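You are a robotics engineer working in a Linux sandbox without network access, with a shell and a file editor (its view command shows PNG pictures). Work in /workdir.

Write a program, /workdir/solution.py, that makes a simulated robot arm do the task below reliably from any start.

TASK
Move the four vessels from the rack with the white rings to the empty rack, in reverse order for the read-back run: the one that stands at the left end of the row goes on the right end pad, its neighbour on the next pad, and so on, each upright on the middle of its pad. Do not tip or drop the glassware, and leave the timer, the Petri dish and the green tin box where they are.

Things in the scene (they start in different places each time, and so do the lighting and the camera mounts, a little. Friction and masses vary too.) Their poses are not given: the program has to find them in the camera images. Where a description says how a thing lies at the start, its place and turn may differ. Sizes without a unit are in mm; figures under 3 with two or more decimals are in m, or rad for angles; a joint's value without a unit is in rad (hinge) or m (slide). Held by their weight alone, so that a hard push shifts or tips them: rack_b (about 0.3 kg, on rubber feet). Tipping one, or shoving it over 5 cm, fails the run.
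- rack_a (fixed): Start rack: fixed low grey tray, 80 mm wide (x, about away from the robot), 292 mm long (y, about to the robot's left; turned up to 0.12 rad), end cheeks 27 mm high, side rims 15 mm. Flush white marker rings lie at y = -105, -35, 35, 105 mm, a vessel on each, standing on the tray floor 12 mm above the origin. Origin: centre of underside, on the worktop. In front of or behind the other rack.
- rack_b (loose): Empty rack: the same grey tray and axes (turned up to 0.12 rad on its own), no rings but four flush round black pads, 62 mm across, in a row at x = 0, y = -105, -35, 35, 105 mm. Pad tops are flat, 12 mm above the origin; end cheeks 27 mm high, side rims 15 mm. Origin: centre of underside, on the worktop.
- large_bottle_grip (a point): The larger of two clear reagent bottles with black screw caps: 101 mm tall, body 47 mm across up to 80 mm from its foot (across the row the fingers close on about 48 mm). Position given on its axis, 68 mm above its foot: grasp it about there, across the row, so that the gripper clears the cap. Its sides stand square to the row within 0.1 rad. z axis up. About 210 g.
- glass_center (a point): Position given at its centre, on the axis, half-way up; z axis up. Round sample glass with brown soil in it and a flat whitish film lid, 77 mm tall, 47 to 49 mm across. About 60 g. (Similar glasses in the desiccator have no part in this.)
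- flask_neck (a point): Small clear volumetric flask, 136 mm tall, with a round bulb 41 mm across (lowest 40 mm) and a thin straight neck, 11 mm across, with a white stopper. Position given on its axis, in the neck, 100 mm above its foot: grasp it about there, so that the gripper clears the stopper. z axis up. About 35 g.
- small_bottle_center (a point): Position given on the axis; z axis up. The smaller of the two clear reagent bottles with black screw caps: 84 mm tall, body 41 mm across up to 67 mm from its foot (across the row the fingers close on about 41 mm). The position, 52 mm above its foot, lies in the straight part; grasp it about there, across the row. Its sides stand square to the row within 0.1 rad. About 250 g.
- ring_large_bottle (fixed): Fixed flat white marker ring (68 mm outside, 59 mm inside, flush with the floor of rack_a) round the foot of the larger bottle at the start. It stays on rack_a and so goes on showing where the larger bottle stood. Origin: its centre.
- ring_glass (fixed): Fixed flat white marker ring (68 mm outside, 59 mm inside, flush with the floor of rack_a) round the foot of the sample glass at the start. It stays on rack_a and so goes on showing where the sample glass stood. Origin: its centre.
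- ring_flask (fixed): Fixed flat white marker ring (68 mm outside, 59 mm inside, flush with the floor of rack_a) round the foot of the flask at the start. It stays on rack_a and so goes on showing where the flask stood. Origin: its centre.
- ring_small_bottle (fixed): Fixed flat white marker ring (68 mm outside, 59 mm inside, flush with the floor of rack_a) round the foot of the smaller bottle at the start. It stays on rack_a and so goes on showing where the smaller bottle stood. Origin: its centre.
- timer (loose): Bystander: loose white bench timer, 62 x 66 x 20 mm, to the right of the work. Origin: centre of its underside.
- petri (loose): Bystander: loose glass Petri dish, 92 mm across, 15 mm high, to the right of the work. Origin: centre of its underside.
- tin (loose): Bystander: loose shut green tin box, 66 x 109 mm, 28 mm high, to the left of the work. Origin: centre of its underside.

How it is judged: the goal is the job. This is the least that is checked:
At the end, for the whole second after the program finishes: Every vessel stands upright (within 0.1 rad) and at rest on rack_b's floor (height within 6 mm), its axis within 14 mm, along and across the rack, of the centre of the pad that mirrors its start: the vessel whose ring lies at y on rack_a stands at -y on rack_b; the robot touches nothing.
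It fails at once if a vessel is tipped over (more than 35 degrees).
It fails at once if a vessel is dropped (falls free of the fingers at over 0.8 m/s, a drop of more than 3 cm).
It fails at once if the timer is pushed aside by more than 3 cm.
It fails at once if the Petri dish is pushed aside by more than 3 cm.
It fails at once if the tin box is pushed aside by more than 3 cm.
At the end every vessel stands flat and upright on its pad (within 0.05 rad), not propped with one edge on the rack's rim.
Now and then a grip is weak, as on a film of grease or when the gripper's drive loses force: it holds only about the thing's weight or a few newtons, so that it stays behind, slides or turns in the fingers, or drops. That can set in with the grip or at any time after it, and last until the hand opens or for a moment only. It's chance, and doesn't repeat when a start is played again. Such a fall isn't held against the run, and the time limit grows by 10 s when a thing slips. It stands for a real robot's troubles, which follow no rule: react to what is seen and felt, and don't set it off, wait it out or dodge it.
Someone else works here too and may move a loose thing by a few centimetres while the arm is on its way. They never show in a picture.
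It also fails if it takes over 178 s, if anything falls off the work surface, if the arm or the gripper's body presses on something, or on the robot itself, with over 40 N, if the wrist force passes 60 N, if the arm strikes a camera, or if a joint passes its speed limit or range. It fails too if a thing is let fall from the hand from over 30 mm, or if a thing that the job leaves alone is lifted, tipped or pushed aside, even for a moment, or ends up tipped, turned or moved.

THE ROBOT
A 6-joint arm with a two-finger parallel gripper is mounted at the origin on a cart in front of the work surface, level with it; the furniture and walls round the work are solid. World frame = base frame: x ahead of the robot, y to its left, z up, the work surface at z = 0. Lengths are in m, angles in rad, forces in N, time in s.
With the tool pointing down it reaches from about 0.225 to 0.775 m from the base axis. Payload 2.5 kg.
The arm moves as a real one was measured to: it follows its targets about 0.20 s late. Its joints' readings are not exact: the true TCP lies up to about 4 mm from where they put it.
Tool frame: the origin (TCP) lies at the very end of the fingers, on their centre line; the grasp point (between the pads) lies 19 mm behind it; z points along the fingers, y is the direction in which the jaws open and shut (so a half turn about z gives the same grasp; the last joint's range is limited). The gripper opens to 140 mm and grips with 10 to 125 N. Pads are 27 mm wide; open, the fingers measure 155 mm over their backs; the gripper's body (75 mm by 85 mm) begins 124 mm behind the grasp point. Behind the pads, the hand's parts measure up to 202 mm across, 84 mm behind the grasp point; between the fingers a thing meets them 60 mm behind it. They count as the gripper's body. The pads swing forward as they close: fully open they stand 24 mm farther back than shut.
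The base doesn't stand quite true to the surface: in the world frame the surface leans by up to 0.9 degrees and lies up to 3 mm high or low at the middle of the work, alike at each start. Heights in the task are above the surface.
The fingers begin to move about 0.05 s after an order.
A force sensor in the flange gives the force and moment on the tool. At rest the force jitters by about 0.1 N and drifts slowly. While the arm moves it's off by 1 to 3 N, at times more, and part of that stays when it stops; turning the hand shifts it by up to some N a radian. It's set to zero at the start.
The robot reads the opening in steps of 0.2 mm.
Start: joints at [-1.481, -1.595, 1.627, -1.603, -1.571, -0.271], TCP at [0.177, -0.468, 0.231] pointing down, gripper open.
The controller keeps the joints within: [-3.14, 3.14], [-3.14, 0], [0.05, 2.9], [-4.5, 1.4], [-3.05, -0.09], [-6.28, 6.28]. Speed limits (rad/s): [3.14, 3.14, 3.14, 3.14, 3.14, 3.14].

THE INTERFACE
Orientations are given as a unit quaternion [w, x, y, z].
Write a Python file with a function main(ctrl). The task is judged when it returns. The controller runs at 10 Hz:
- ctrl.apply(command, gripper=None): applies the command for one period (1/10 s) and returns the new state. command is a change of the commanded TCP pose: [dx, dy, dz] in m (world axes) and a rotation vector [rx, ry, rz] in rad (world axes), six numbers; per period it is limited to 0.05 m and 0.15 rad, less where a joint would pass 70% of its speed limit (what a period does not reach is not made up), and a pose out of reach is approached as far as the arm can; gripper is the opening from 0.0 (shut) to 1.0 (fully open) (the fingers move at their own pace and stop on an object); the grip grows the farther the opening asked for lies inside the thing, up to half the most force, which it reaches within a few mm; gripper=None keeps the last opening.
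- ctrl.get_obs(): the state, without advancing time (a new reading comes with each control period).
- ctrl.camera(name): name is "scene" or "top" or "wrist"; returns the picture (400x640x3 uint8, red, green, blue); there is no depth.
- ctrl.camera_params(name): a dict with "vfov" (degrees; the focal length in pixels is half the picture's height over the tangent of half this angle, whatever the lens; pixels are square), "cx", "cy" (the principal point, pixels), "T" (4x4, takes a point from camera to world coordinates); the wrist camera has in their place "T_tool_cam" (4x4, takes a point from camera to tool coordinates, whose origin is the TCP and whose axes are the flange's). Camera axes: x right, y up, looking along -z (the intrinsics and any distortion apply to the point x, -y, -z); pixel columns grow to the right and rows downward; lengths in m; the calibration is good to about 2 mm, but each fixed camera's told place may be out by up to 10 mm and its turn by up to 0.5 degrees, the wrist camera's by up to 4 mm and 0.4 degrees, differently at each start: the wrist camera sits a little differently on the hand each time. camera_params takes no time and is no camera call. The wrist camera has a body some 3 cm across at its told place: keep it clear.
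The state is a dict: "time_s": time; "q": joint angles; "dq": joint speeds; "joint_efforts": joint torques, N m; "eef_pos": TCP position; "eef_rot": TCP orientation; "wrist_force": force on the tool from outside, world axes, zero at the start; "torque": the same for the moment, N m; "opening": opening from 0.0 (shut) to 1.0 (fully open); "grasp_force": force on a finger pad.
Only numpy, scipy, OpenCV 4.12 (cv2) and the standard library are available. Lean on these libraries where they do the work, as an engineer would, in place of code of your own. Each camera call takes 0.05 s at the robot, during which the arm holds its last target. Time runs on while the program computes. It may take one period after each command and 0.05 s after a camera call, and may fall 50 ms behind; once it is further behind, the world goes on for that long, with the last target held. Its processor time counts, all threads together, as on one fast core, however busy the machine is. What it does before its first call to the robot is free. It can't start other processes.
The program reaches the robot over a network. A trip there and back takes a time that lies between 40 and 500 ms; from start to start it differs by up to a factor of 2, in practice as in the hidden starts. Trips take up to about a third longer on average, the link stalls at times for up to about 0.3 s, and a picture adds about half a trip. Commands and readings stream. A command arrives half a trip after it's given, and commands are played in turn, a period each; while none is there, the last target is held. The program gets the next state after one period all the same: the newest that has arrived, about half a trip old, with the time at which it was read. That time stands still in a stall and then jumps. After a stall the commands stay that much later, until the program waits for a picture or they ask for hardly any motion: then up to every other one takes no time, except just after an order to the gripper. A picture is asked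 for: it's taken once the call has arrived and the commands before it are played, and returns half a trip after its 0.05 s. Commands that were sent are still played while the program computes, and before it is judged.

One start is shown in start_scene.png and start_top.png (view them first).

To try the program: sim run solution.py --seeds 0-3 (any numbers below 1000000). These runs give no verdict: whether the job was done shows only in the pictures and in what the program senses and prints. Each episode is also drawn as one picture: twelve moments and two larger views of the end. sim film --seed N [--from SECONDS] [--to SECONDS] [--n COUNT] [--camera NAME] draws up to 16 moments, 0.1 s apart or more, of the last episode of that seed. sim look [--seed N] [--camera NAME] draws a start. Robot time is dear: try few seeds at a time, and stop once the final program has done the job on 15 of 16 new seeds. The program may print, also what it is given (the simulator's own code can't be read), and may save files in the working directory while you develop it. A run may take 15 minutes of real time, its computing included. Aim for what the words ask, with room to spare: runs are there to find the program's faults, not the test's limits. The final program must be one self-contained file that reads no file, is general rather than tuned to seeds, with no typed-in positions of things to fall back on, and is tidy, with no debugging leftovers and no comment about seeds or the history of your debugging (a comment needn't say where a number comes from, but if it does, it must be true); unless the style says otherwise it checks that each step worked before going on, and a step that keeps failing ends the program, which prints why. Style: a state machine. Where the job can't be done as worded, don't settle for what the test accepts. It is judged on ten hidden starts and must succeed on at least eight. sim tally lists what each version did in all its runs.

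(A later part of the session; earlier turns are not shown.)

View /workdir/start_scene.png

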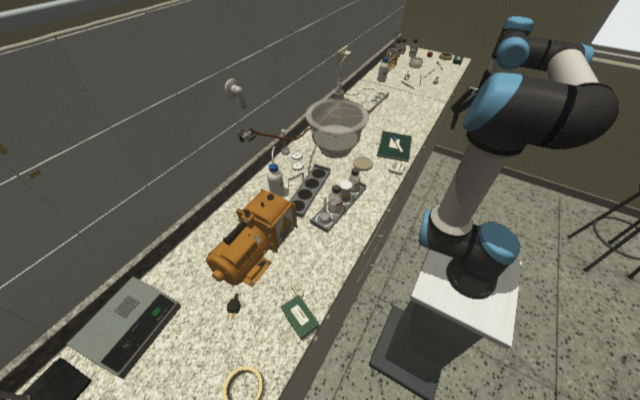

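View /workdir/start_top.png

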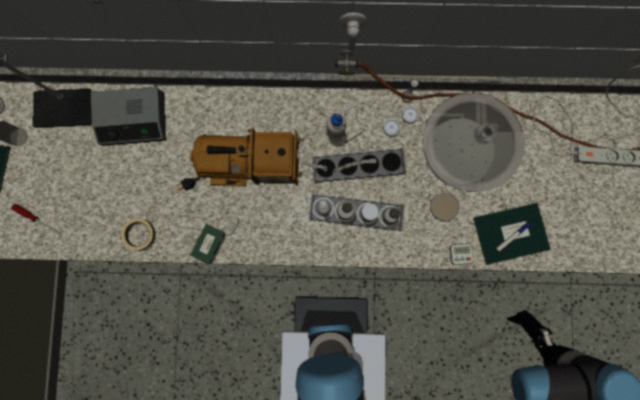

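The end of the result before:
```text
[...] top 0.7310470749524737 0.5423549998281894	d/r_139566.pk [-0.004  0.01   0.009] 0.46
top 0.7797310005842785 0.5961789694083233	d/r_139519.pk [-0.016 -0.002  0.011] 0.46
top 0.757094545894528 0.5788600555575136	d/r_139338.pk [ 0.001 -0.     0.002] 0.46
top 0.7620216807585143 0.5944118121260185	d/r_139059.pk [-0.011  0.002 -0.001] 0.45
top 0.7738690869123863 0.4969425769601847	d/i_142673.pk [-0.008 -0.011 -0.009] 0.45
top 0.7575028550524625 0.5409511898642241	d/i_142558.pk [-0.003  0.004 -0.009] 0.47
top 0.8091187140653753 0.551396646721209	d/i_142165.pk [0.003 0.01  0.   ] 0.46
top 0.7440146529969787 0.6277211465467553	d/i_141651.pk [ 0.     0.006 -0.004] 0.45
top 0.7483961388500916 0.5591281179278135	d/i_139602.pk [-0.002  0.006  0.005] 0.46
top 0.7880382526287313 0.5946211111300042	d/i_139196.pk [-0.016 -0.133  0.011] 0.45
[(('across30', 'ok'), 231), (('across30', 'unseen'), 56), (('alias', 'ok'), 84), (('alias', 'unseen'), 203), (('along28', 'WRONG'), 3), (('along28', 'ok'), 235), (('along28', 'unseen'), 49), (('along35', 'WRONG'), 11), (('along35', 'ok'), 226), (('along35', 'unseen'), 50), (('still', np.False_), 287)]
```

```bash
cd /workdir; cp solution.py d/solution_debug.py; sed -i '/# DEBUG$/d' solution.py; awk 'length>100{print FILENAME": "FNR": "length}' solution.py; wc -l solution.py; sed -n '1,150p;/^class Arm/,$p' solution.py
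```

```text
solution.py: 428: 102
solution.py: 447: 108
solution.py: 579: 101
solution.py: 787: 103
solution.py: 854: 102
solution.py: 880: 101
solution.py: 892: 103
solution.py: 899: 107
solution.py: 916: 105
solution.py: 929: 101
solution.py: 955: 106
solution.py: 999: 101
solution.py: 1013: 105
solution.py: 1028: 102
solution.py: 1077: 103
1105 solution.py
"""Move four vessels from the ringed rack to the padded rack, in reverse order.

The top camera finds the racks roughly; everything finer is measured with the
wrist camera, by fitting circles of known size to the edges in its pictures.
Vessels are carried just above the racks, round their neighbours, so that one
that slips has almost no way to fall, and are set down by touch.
"""
from collections import deque
from dataclasses import dataclass, field
from enum import Enum, auto
from itertools import permutations

import cv2
import numpy as np
from scipy.ndimage import gaussian_filter1d, map_coordinates
from scipy.optimize import least_squares, linear_sum_assignment
from scipy.sparse import coo_matrix
from scipy.sparse.csgraph import dijkstra
from scipy.spatial import cKDTree
from scipy.spatial.transform import Rotation

# Racks. A rack's pose is (x, y, yaw); lengths are in m.
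SLOTS = np.array([-0.105, -0.035, 0.035, 0.105])
FLOOR = 0.012
RIM = 0.015
RACK_HALF = np.array([0.040, 0.146])
FLAT_HALF = np.array([0.033, 0.137])    # the floor, clear of the rims and cheeks
CHEEK_HALF = np.array([0.040, 0.004])
CHEEK_Y = 0.142
# Markings, as circles: (radius, height over the floor, +1 if brighter outside).
PAD = ((0.0307, 0.0, 1),)
RING = ((0.0293, 0.0008, 1), (0.034, 0.0008, -1))
BLURRED_RING = ((0.027, 0.0, 1), (0.036, 0.0, -1))

# Robot.
PERIOD = 0.1
STROKE = 0.140
PAD_DEPTH = 0.019           # from the TCP back to the grasp point
HAND_HALF = np.array([0.080, 0.032])    # its outline from above, across and along the row
AMPLE_ROOM = 0.05
REACH = 0.775
SURVEY_Z, CLOSE_SURVEY_Z = 0.32, 0.21
HOVER = 0.170               # TCP over the rack floor, clear of the tallest vessel
SURVEY_SPEED = 0.30
FREE_SPEED = 0.22
CARRY_SPEED = 0.08
HOP = 0.040                 # a vessel is carried no farther than this between looks
FIRM_GRIP = 35.0            # N on a pad
BUMP_FORCE = 4.5            # N
TOUCH_FORCE = 4.0           # N, more than any vessel weighs
LOW_LIFT, CHEEK_LIFT, HIGH_LIFT = 0.014, 0.025, 0.155

PLACE_TOLERANCE = 0.006
MAX_TRIES = 7


NEAR, FAR = 1, -1


@dataclass(frozen=True)
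class Arc:
    """Half of a round rim of a vessel, as the camera sees it from above."""
    side: int               # NEAR faces the camera
    radius: float
    height: float
    sign: int               # +1 if brighter outside, -1 if darker, 0 if it may be either
    weight: float


@dataclass(frozen=True)
class Kind:
    """A kind of vessel. Heights are over its foot."""
    name: str
    grip_height: float
    grip_width: float
    approach_width: float
    outline: tuple          # stacked cylinders: (radius, height of the top)
    arcs: tuple


KINDS = (
    Kind("large bottle", 0.068, 0.047, 0.078, ((0.025, 0.095), (0.016, 0.120)), (
        Arc(NEAR, 0.0153, 0.107, 1, 3),     # cap
        Arc(NEAR, 0.0120, 0.113, -1, 2),
        Arc(FAR, 0.0150, 0.118, 0, 2),
        Arc(NEAR, 0.0245, 0.042, -1, 2),    # liquid
        Arc(NEAR, 0.0240, 0.009, -1, 1))),
    Kind("small bottle", 0.052, 0.040, 0.072, ((0.022, 0.080), (0.016, 0.101)), (
        Arc(NEAR, 0.0151, 0.091, 1, 3),     # cap
        Arc(NEAR, 0.0115, 0.096, -1, 2),
        Arc(FAR, 0.0150, 0.100, 0, 2),
        Arc(NEAR, 0.0210, 0.036, -1, 2),    # liquid
        Arc(NEAR, 0.0205, 0.010, -1, 1))),
    Kind("sample glass", 0.043, 0.047, 0.078, ((0.025, 0.077),), (
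        Arc(NEAR, 0.0244, 0.075, -1, 4),    # lid
        Arc(FAR, 0.0244, 0.075, 0, 3),
        Arc(NEAR, 0.0215, 0.033, -1, 2),    # soil
        Arc(NEAR, 0.0195, 0.002, -1, 1))),
    Kind("flask", 0.100, 0.010, 0.056, ((0.021, 0.045), (0.010, 0.138)), (
        Arc(NEAR, 0.0097, 0.133, 0, 2),     # stopper
        Arc(FAR, 0.0097, 0.133, 0, 2),
        Arc(NEAR, 0.0047, 0.135, -1, 1),
        Arc(NEAR, 0.0183, 0.017, -1, 4),    # bulb
        Arc(FAR, 0.0173, 0.020, -1, 2))),
)


@dataclass(eq=False)
class Vessel:
    kind: Kind
    xy: np.ndarray
    pad: int                # index of the pad it belongs on
    placed: bool = False
    tries: int = 0
    regrips: int = 0
    least_lift: float = LOW_LIFT


@dataclass(frozen=True)
class Seat:
    """Where a vessel shows in the hand."""
    along: float = 0.0      # from the TCP, along the row
    sunk: float = 0.0       # below the height it is taken to hang at
    score: float = 0.0


class Failure(Exception):
    """The job can't go on."""


class NotSeen(Failure):
    """The pictures don't show what they should."""


# ---------------------------------------------------------------- geometry

def turn(yaw):
    c, s = np.cos(yaw), np.sin(yaw)
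    return np.array([[c, -s], [s, c]])


def to_rack(rack, xy):
    return (xy - rack[:2]) @ turn(rack[2])


def from_rack(rack, local):
    return rack[:2] + np.asarray(local) @ turn(rack[2]).T


def slots(rack):
class Arm:
    """The robot with its tool pointing down. At yaw 0 the jaws close along world x."""

    def __init__(self, ctrl):
        self.ctrl = ctrl
        self.obs = ctrl.get_obs()
        self.params = ctrl.camera_params("wrist")
        self.mount = np.array(self.params["T_tool_cam"], float)
        self.target = np.array(self.obs["eef_pos"], float)
        self.trail = deque([self.target], maxlen=3)     # the arm is two periods behind
        tool_x = self.pose()[:3, 0]
        self.yaw = np.arctan2(tool_x[0], -tool_x[1])

    def pose(self):
        pose = np.eye(4)
        pose[:3, :3] = Rotation.from_quat(self.obs["eef_rot"], scalar_first=True).as_matrix()
        pose[:3, 3] = self.obs["eef_pos"]
        return pose

    @property
    def position(self):
        return np.array(self.obs["eef_pos"])

    @property
    def force(self):
        return np.array(self.obs["wrist_force"])

    @property
    def width(self):
        return self.obs["opening"] * STROKE

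    def step(self, target=None, yaw=None, width=None):
        """Run one control period."""
        target = self.target if target is None else np.array(target, float)
        yaw = self.yaw if yaw is None else yaw
        self.obs = self.ctrl.apply(np.r_[target - self.target, 0, 0, yaw - self.yaw],
                                   None if width is None else width / STROKE)
        self.target, self.yaw = target, yaw
        self.trail.append(target)

    def settle(self, guard=None):
        """Wait for the arm to reach its target. False if the guard tripped."""
        for _ in range(25):
            self.step()
            if guard and guard():
                return False
            if (np.linalg.norm(self.position - self.target) < 0.001
                    and np.abs(self.obs["dq"]).max() < 0.03):
                break
        return True

    def follow(self, path, speed, yaw=None, width=None, guard=None, ramp=0.5):
        """Move through 3-D waypoints, easing in and out. False if the guard tripped."""
        path = np.vstack([self.target, path])
        length = arc_length(path)[-1]
        first_yaw, yaw = self.yaw, self.yaw if yaw is None else yaw
        cruise = int(max(length / speed, abs(yaw - first_yaw) / 0.6) / PERIOD) + 1
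        pace = np.convolve(np.ones(cruise), np.hanning(round(ramp / PERIOD) + 2)[1:-1])
        shares = np.cumsum(pace) / pace.sum()
        for share, point in zip(shares, resample(path, shares * length)):
            self.step(point, first_yaw + share * (yaw - first_yaw), width)
            width = None
            if guard and guard():
                return False
        return True

    def move(self, target, speed, **options):
        return (self.follow([target], speed, **options)
                and self.settle(options.get("guard")))

    def move_to_height(self, z, speed, **options):
        return self.move(np.r_[self.target[:2], z], speed, **options)

    def mean_force(self, periods=3):
        readings = [self.force]
        for _ in range(periods - 1):
            self.step()
            readings.append(self.force)
        return np.mean(readings, axis=0)

    def force_guard(self, limit):
        rest = self.force
        return lambda: np.linalg.norm(self.force - rest) > limit

    def touch_down(self, expected, lowest):
        """Go down until something is felt, slowly from just over `expected`, at most to `lowest`."""
        rest = self.mean_force()[2]
        waited = 0
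        for _ in range(120):
            waited += self.target[2] <= lowest
            if self.force[2] - rest > TOUCH_FORCE or waited > 5:
                break
            # The target gets no deeper into the slow part than a short lead on the latest reading.
            limit = min(self.position[2] - 0.002, expected + 0.004)
            pace = 0.003 if self.target[2] - 0.003 > expected + 0.004 else 0.0007
            self.step(np.r_[self.target[:2], max(self.target[2] - pace, limit, lowest)])
        self.step(np.r_[self.target[:2], self.position[2]])

    def close_on(self, width):
        """Close gently on a thing of that width and wait for the grip to build up."""
        for gap in (0.007, 0.004, 0.002, 0.0005, -0.001, -0.003, -0.009):
            self.step(width=width + gap)
        for _ in range(12):
            self.step()
            if self.obs["grasp_force"] > 50:
                break

    def open_to(self, width):
        """Let go gently and wait for the fingers to arrive."""
        self.step(width=min(self.width + 0.003, width))
        self.step(width=width)
        for _ in range(20):
            if abs(self.width - width) < 0.002:
                return
            self.step()
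        raise Failure("the fingers don't open")

    def picture(self, moving=False):
        """A wrist picture and the tool's pose at the time."""
        image = self.ctrl.camera("wrist")
        self.obs = self.ctrl.get_obs()
        pose = self.pose()
        if moving:
            pose[:3, 3] = self.trail[0]
        return image, pose

    def view(self, picture=None):
        image, pose = picture or self.picture()
        return View(image, self.params, pose @ self.mount)


# ----------------------------------------------------------- state machine

class State(Enum):
    SURVEY = auto()
    CHOOSE = auto()
    APPROACH = auto()
    GRASP = auto()
    LIFT = auto()
    CARRY = auto()
    RECOVER = auto()
    REGRIP = auto()
    SET_DOWN = auto()
    RELEASE = auto()
    INSPECT = auto()
    DONE = auto()


class Job:
    """Each state is a method that does one step, checks it and names the next state."""

    def __init__(self, ctrl):
        self.ctrl = ctrl
        self.arm = Arm(ctrl)
        self.plane = self.rack_a = self.rack_b = self.clutter = None
        self.vessels = []
        self.vessel = None      # the one being moved
        self.hang = None        # height of the TCP over the held vessel's foot
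        self.hang_doubt = 0.0   # how much less than `hang` that may be
        self.seat = None        # where it showed in the hand when grasped
        self.lifted_force = 0.0  # upward wrist force with the vessel lifted
        self.sunk = 0.0         # how far it had sunk in the hand at the last look
        self.slipped_at = None  # where the TCP was when it slipped
        self.failed_surveys = 0
        self.inspected = False

    def run(self):
        state = State.SURVEY
        while state is not State.DONE:
            state = getattr(self, state.name.lower())()
        self.say("all four vessels stand on their pads, at most "
                 f"{max(map(self.miss, self.vessels)) * 1000:.1f} mm off centre")

    def say(self, text):
        print(f"{self.arm.obs['time_s']:6.1f} s  {text}")

    # States

    def survey(self):
        """Find the racks, calibrate the wrist camera and tell the vessels apart."""
        arm = self.arm
        home = arm.target.copy()
        try:
            rack_a, rack_b = self.find_racks_from_above()
            middle = (rack_a[:2] + rack_b[:2]) / 2
            pictures = [arm.picture()]
            for place in ([middle[0], rack_a[1] - 0.05, SURVEY_Z],
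                          [middle[0], rack_a[1] + 0.045, SURVEY_Z], [*middle, CLOSE_SURVEY_Z]):
                arm.move(place, SURVEY_SPEED, yaw=0.0, width=STROKE)
                pictures.append(arm.picture())
            self.calibrate(pictures, rack_a, rack_b)
            self.clutter += self.rack_a[:2] - rack_a[:2]    # the top camera's error
            self.identify([arm.view(picture) for picture in pictures[1:3]])
        except NotSeen as problem:
            self.failed_surveys += 1
            if self.failed_surveys == 3:
                raise
            self.say(f"{problem}; looking again")
            arm.move_to_height(SURVEY_Z, FREE_SPEED)
            arm.move(np.r_[home[:2], SURVEY_Z], SURVEY_SPEED)
            return State.SURVEY
        self.say("from right to left: " + ", ".join(v.kind.name for v in self.vessels))
        return State.CHOOSE

    def choose(self):
        """Take the vessel that begins the safest order for all that are left."""
        waiting = [v for v in self.vessels if not v.placed]
        if not waiting:
            return State.DONE if self.inspected else State.INSPECT
        pads, costs = slots(self.rack_b), {}
        plans = {v: self.floorplan(v.xy, pads[v.pad]) for v in waiting}

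        def cost(vessel, done):
            if (vessel, done) not in costs:
                standing = [(v.kind, pads[v.pad] if v in done else v.xy)
                            for v in self.vessels if v is not vessel]
                costs[vessel, done] = plans[vessel].carry_route(vessel.kind, standing)[2]
            return costs[vessel, done]
        self.vessel = min(permutations(waiting), key=lambda order: sum(
            cost(v, frozenset(order[:i])) for i, v in enumerate(order)))[0]
        return State.APPROACH

    def approach(self):
        """Hover over the vessel and measure where it stands now."""
        vessel = self.vessel
        self.count_try()
        if not self.find(vessel, self.hover(vessel.xy, vessel.kind.approach_width)):
            self.say(f"the {vessel.kind.name} is not to be seen standing where it was")
            self.arm.move_to_height(self.arm.target[2] + 0.06, FREE_SPEED)
            if not self.find(vessel, self.arm.view(), reach=0.06):
                return State.APPROACH
        vessel.placed = self.miss(vessel) < PLACE_TOLERANCE
        return State.CHOOSE if vessel.placed else State.GRASP

    def grasp(self):
        """Go down round the vessel, check that it is still there, and close on it."""
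        arm, vessel, kind = self.arm, self.vessel, self.vessel.kind
        self.hang, self.hang_doubt = kind.grip_height - PAD_DEPTH, 0.0
        if np.linalg.norm(vessel.xy - arm.target[:2]) > 0.003:
            arm.follow([np.r_[vessel.xy, arm.target[2]]], FREE_SPEED)
< truncated lines 407-465 >
... = self.arm, self.vessel, self.vessel.kind
        self.count_try()
        vessel.regrips += 1
        arm.open_to(kind.grip_width + 0.004 + 0.005 * min(vessel.regrips, 3))
        z = self.plane.z(arm.target[:2]) + kind.grip_height - PAD_DEPTH
        if not arm.move_to_height(z, 0.05, ramp=0.2, guard=arm.force_guard(6)):
            arm.move(arm.position + [0, 0, 0.002], FREE_SPEED, ramp=0.1)
        lowest, highest = self.support_heights()
        self.hang, self.hang_doubt = arm.target[2] - lowest, highest - lowest
        seat = self.in_hand(arm.view(), 0.0, 0.035, self.possible_sinkings(), across=0.006)
        if seat.score > 0.3 and abs(seat.along) > 0.002:
            arm.move(arm.target + np.r_[turn(arm.yaw) @ [0, seat.along], 0], 0.04, ramp=0.2)
        return self.close()

    def set_down(self):
        """Lower the vessel until it is felt to stand."""
        arm = self.arm
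        expected = self.plane.z(arm.target[:2]) + self.hang
        if arm.target[2] > expected + 2 * CHEEK_LIFT:
            arm.move_to_height(expected + LOW_LIFT, CARRY_SPEED, guard=arm.force_guard(6))
        arm.touch_down(expected, expected - self.hang_doubt - 0.007)
        return State.RELEASE

    def release(self):
        """Let go, rise, and see where the vessel stands."""
        arm, vessel = self.arm, self.vessel
        arm.open_to(vessel.kind.approach_width)
        vessel.xy = arm.target[:2].copy()
        view = self.hover(vessel.xy, vessel.kind.approach_width)
        if self.find(vessel, view) and self.miss(vessel) < PLACE_TOLERANCE:
            vessel.placed = True
            self.say(f"{vessel.kind.name} placed, {self.miss(vessel) * 1000:.1f} mm off centre")
            return State.CHOOSE
        return State.APPROACH

    def inspect(self):
        """Look over the whole rack once more."""
        arm = self.arm
        arm.follow([np.r_[arm.target[:2], SURVEY_Z]], FREE_SPEED)
        arm.move(np.r_[from_rack(self.rack_b, [0, 0.04]), SURVEY_Z], FREE_SPEED, width=STROKE)
        view = arm.view()
        self.track_rack(view)
        for vessel in self.vessels:
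            vessel.placed = self.find(vessel, view) and self.miss(vessel) < PLACE_TOLERANCE
        self.inspected = True
        return State.CHOOSE

    # Measurements and motions that the states share

    @property
    def racks(self):
        return self.rack_a, self.rack_b

    def find_racks_from_above(self):
        params = self.ctrl.camera_params("top")
        image = self.ctrl.camera("top")
        view = View(image, params, params["T"])
        plane = Plane(np.zeros(2))
        ahead = np.array([REACH * 2 / 3, 0, 0])
        rack_b, pads = search_rack(view, PAD, plane, ahead, (REACH / 3, 0.3), 0.14, 0.004)
        rows = [search_rack(view, BLURRED_RING, plane, np.r_[rack_b[:2] + [dx, 0], 0],
                            (0.1, 0.22), 0.14, 0.003)[0] for dx in (-0.19, 0.19)]
        rack_a, score = max((slide_to_outline(view, row) for row in rows), key=lambda found: found[1])
        if pads.mean() < 0.4 or score < 0.25:
            raise NotSeen("the racks don't show in the top camera")
        self.clutter = find_clutter(image, view, (rack_a[:2] + rack_b[:2]) / 2)
        return rack_a, rack_b

    def floorplan(self, start, goal):
        return Floorplan(start, goal, self.racks, self.clutter)

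    def calibrate(self, pictures, rack_a, rack_b):
        """Fit the wrist camera's mount, the racks and their plane to the survey pictures.

        The first picture shows only the fingertips.
        """
        arm = self.arm
        hand_views = [View(image, arm.params, arm.mount) for image, _ in pictures]
        shift, tips = search_fingertips(hand_views)
        if tips < 0.4:
            raise NotSeen("the fingertips don't show in the wrist camera")
        arm.mount[:3, 3] -= shift
        for view in hand_views:
            view.pose = arm.mount.copy()
        views = [arm.view(picture) for picture in pictures[1:]]
        origin = (rack_a[:2] + rack_b[:2]) / 2
        level = Plane(origin)
        rack_a, rings = search_rack(views[0], RING, level, rack_a, (0.03, 0.03), 0.06, 0.0015)
        pads = [search_rack(v, PAD, level, rack_b, (0.05, 0.05), 0.06, 0.002, pull=1) for v in views]
        if rings.mean() < 0.2 or max(score.mean() for _, score in pads) < 0.3:
            raise NotSeen("the racks don't show in the wrist camera")

        # Parameters: the mount's error (6), the plane (3), rack A (3), and rack B
        # (3) once for each view, as it may be moved between them.
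        def fingertips(x):
            points, brighter = fingertip_edges()
            return moved(rigid(x), points), brighter

        def rack(tool, first, marking):
            def model(x):
                points, brighter = rack_edges(x[first:first + 3], Plane(origin, x[6], x[7:9]), marking)
                return moved(tool @ rigid(x) @ np.linalg.inv(tool), points), brighter
            return model
        models = [(view, fingertips) for view in hand_views]
        for i, (view, (_, tool)) in enumerate(zip(views, pictures[1:])):
            models += [(view, rack(tool, 9, RING)), (view, rack(tool, 12 + 3 * i, PAD))]
        x = np.concatenate([np.zeros(6), [FLOOR, 0, 0], rack_a] + [pose for pose, _ in pads])
        spread = np.r_[[0.002] * 3, [0.005] * 3, 0.005, 0.01, 0.01, [0.005, 0.005, 0.03] * (1 + len(pads))]
        x = fit_edges(models, x, spread, reaches=(3.0, 2.0, 1.5))
        arm.mount = np.linalg.inv(rigid(x)) @ arm.mount
        self.plane, self.rack_a, self.rack_b = Plane(origin, x[6], x[7:9]), x[9:12], x[-3:]

    def identify(self, views):
        """Match the four kinds of vessel to the four rings."""
        found = [[locate_vessel(views, kind.arcs, ring, self.plane.up, 0.004) for kind in KINDS]
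                 for ring in self.plane.point(slots(self.rack_a))]
        scores = np.array([[score for _, score in row] for row in found])
        rings, kinds = linear_sum_assignment(scores, maximize=True)
        if np.sum(scores[rings, kinds] > 0.3) < 3:      # three settle the fourth
            raise NotSeen("the vessels can't be told apart")
        self.vessels = [Vessel(KINDS[k], found[r][k][0], pad=3 - r) for r, k in zip(rings, kinds)]

    def search_pads(self, view):
        """The loose rack's rough pose, how far that is from the last, and its best pad's score."""
        rack, pads = search_rack(view, PAD, self.plane, self.rack_b, (0.05, 0.08), 0.08, 0.002, pull=1.5)
        return rack, np.linalg.norm(rack[:2] - self.rack_b[:2]), pads.max()

    def rack_moved(self, view):
        _, distance, score = self.search_pads(view)
        return distance > 0.008 and score > 0.4

    def track_rack(self, view):
        """Update the loose rack's pose, and the vessels on it. True if it has been moved."""
        rack, distance, score = self.search_pads(view)
        has_moved = distance > 0.008
        if score < (0.4 if has_moved else 0.22):
            return False
        rack = fit_edges([(view, lambda x: rack_edges(x, self.plane, PAD))], rack, np.full(3, 0.003))
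        if has_moved:
            self.say("the empty rack has been moved")
        for vessel in self.vessels:
            if vessel.placed:
                vessel.xy = from_rack(rack, to_rack(self.rack_b, vessel.xy))
        self.rack_b = rack
        return has_moved

    def nearest_rack(self, xy):
        return min(self.racks, key=lambda rack: box_distance(to_rack(rack, xy), RACK_HALF))

    def ground(self, xy):
        on_rack = box_distance(to_rack(self.nearest_rack(xy), xy), RACK_HALF) == 0
        return self.plane.z(xy) - (0 if on_rack else FLOOR)

    def miss(self, vessel):
        return np.linalg.norm(vessel.xy - slots(self.rack_b)[vessel.pad])

    def find(self, vessel, view, reach=0.04):
        """Update where a free-standing vessel is. False if it doesn't show.

        It takes a clearer match to believe that it has moved than that it has not.
        """
        foot = np.r_[vessel.xy, self.ground(vessel.xy)]
        (near, near_score), (far, far_score) = (
            locate_vessel([view], vessel.kind.arcs, foot, self.plane.up, half) for half in (0.006, reach))
        if far_score > max(0.45, near_score + 0.1):
            vessel.xy = far
        elif near_score > 0.33:
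            vessel.xy = near
        else:
            return False
        return True

    def count_try(self):
        self.vessel.tries += 1
        if self.vessel.tries > MAX_TRIES:
            raise Failure(f"the {self.vessel.kind.name} was not placed in {MAX_TRIES} tries")

    def grasp_point(self):
        """Where the TCP goes to grasp the vessel."""
        foot = np.r_[self.vessel.xy, self.ground(self.vessel.xy)]
        return foot + self.vessel.kind.grip_height * self.plane.up - [0, 0, PAD_DEPTH]

    def close(self):
        """Close the fingers, check the grip and name the next state."""
        arm, kind = self.arm, self.vessel.kind
        arm.close_on(kind.grip_width)
        seat = self.in_hand(arm.view(), 0.0, 0.016, self.possible_sinkings())
        self.seat = seat if seat.score > 0.35 else Seat()
        if not self.between_fingers():
            self.say(f"missed the {kind.name}: the fingers are {arm.width * 1000:.0f} mm apart")
            return State.RELEASE
        if arm.obs["grasp_force"] < FIRM_GRIP:
            self.say(f"weak grip on the {kind.name}: {arm.obs['grasp_force']:.0f} N")
            return State.REGRIP
        return State.LIFT

    def between_fingers(self):
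        return abs(self.arm.width - self.vessel.kind.grip_width) < 0.006

    def support_heights(self):
        """The lowest and the highest that the surface under the hand may be."""
        xy, radius = self.arm.target[:2], self.vessel.kind.outline[0][0]
        floor = self.plane.z(xy)
        worktop = floor - FLOOR
        local = to_rack(self.nearest_rack(xy), xy)
        if box_distance(local, RACK_HALF - radius / 2) == 0:
            return floor, floor if box_distance(local, FLAT_HALF - radius) == 0 else worktop + RIM
        return worktop, worktop if box_distance(local, RACK_HALF) > radius + 0.003 else worktop + RIM

    def possible_sinkings(self):
        return np.arange(0, -self.hang_doubt - 0.001, -0.003)

    def in_hand(self, view, along, half, sinkings, across=0.001):
        """The best Seat for the vessel within `half` of `along`, among these sinkings."""
        arm = self.arm
        row = turn(arm.yaw)[:, 1]
        tcp = (view.pose @ np.linalg.inv(arm.mount))[:3, 3]
        arcs = [arc for arc in self.vessel.kind.arcs if arc.sign]   # the fingers hide the others
        seats = []
        for sunk in sinkings:
            foot = np.r_[tcp[:2] + along * row, tcp[2] - self.hang - sunk]
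            xy, score = locate_vessel([view], arcs, foot, np.array([0, 0, 1.0]), (across, half), arm.yaw)
            seats.append(Seat((xy - tcp[:2]) @ row, sunk, score))
        return max(seats, key=lambda seat: seat.score)

    def still_held(self, view):
        """False if the vessel has left the fingers or moved in them.

        One that is merely hidden counts as held as long as its weight is felt.
        """
        same = self.in_hand(view, self.seat.along, 0.0, [self.seat.sunk])
        best = same
        if same.score < max(0.85 * self.seat.score, 0.35):
            best = self.in_hand(view, self.seat.along, 0.030,
                                self.seat.sunk + np.arange(0, 0.033, 0.004), across=0.002)
        shifted = best.score > max(same.score + 0.11, 0.3)
        unloaded = same.score < 0.65 * self.seat.score and self.arm.force[2] > self.lifted_force + 1.3
        self.sunk = best.sunk if shifted else 0.0
        if shifted or unloaded or not self.between_fingers():
            self.say(f"the {self.vessel.kind.name} has slipped")
            return False
        # A weak grip is renewed as soon as there is level ground to do it on.
        if self.arm.obs["grasp_force"] < FIRM_GRIP and np.ptp(self.support_heights()) == 0:
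            self.say(f"the grip on the {self.vessel.kind.name} has weakened")
            return False
        return True

    def hop_along(self, path):
        """Carry the vessel along a path, looking after each hop. False if it slips.

        It stops early if the grip weakens, on a bump, or if the loose rack has been moved.
        """
        arm = self.arm
        length = arc_length(path)[-1]
        marks = np.linspace(0, length, int(length / HOP) + 2)
        first_yaw = arm.yaw
        pushed, was_firm = arm.force_guard(BUMP_FORCE), arm.obs["grasp_force"] > FIRM_GRIP

        def alarm():
            return pushed() or (was_firm and arm.obs["grasp_force"] < FIRM_GRIP)
        for begin, end in zip(marks, marks[1:]):
            leg = resample(path, np.linspace(begin, end, 9))
            last = end == length
            yaw = first_yaw + (self.rack_b[2] - first_yaw) * end / length
            calm = arm.follow(leg[1:], CARRY_SPEED, yaw=yaw, guard=alarm, ramp=0.2)
            if not calm or (last and not arm.settle(alarm)):
                self.slipped_at = arm.position
                return self.halt(leg[0], pushed())
            view = arm.view(arm.picture(moving=not last))
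            self.slipped_at = leg[4]
            if pushed():
                return self.halt(leg[0], True)
            if not self.still_held(view):
                return False
            if last:
                self.track_rack(view)
            elif self.rack_moved(view):
                arm.settle()
                if self.track_rack(arm.view()):
                    break
        return True

    def halt(self, behind, bumped):
        """Stop a carry, easing off towards `behind` after a bump. True if it can go on."""
        arm, vessel = self.arm, self.vessel
        arm.move(resample(np.array([arm.position, behind]), [0.004 * bumped])[0], FREE_SPEED, ramp=0.1)
        if bumped:
            self.say(f"the {vessel.kind.name} bumped into something")
        held = self.still_held(arm.view())
        if held and bumped:
            vessel.least_lift = CHEEK_LIFT if vessel.least_lift < CHEEK_LIFT else HIGH_LIFT
        return held

    def hover(self, xy, width):
        """Rise clear of the vessels, go over `xy` and look."""
        arm = self.arm
        z = self.plane.z(xy) + HOVER
        if arm.target[2] < z - 0.01:
            arm.follow([np.r_[arm.target[:2], z]], FREE_SPEED)
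        if np.linalg.norm(arm.target - np.r_[xy, z]) > 0.002:
            path = self.floorplan(arm.target[:2], xy).empty_route()
            heights = np.linspace(arm.target[2], z, len(path))
            arm.follow(np.c_[path, heights], FREE_SPEED, yaw=self.nearest_rack(xy)[2], width=width)
        arm.settle()
        view = arm.view()
        self.track_rack(view)
        return view


def main(ctrl):
    try:
        Job(ctrl).run()
    except Failure as failure:
        print("Stopped:", failure)
```

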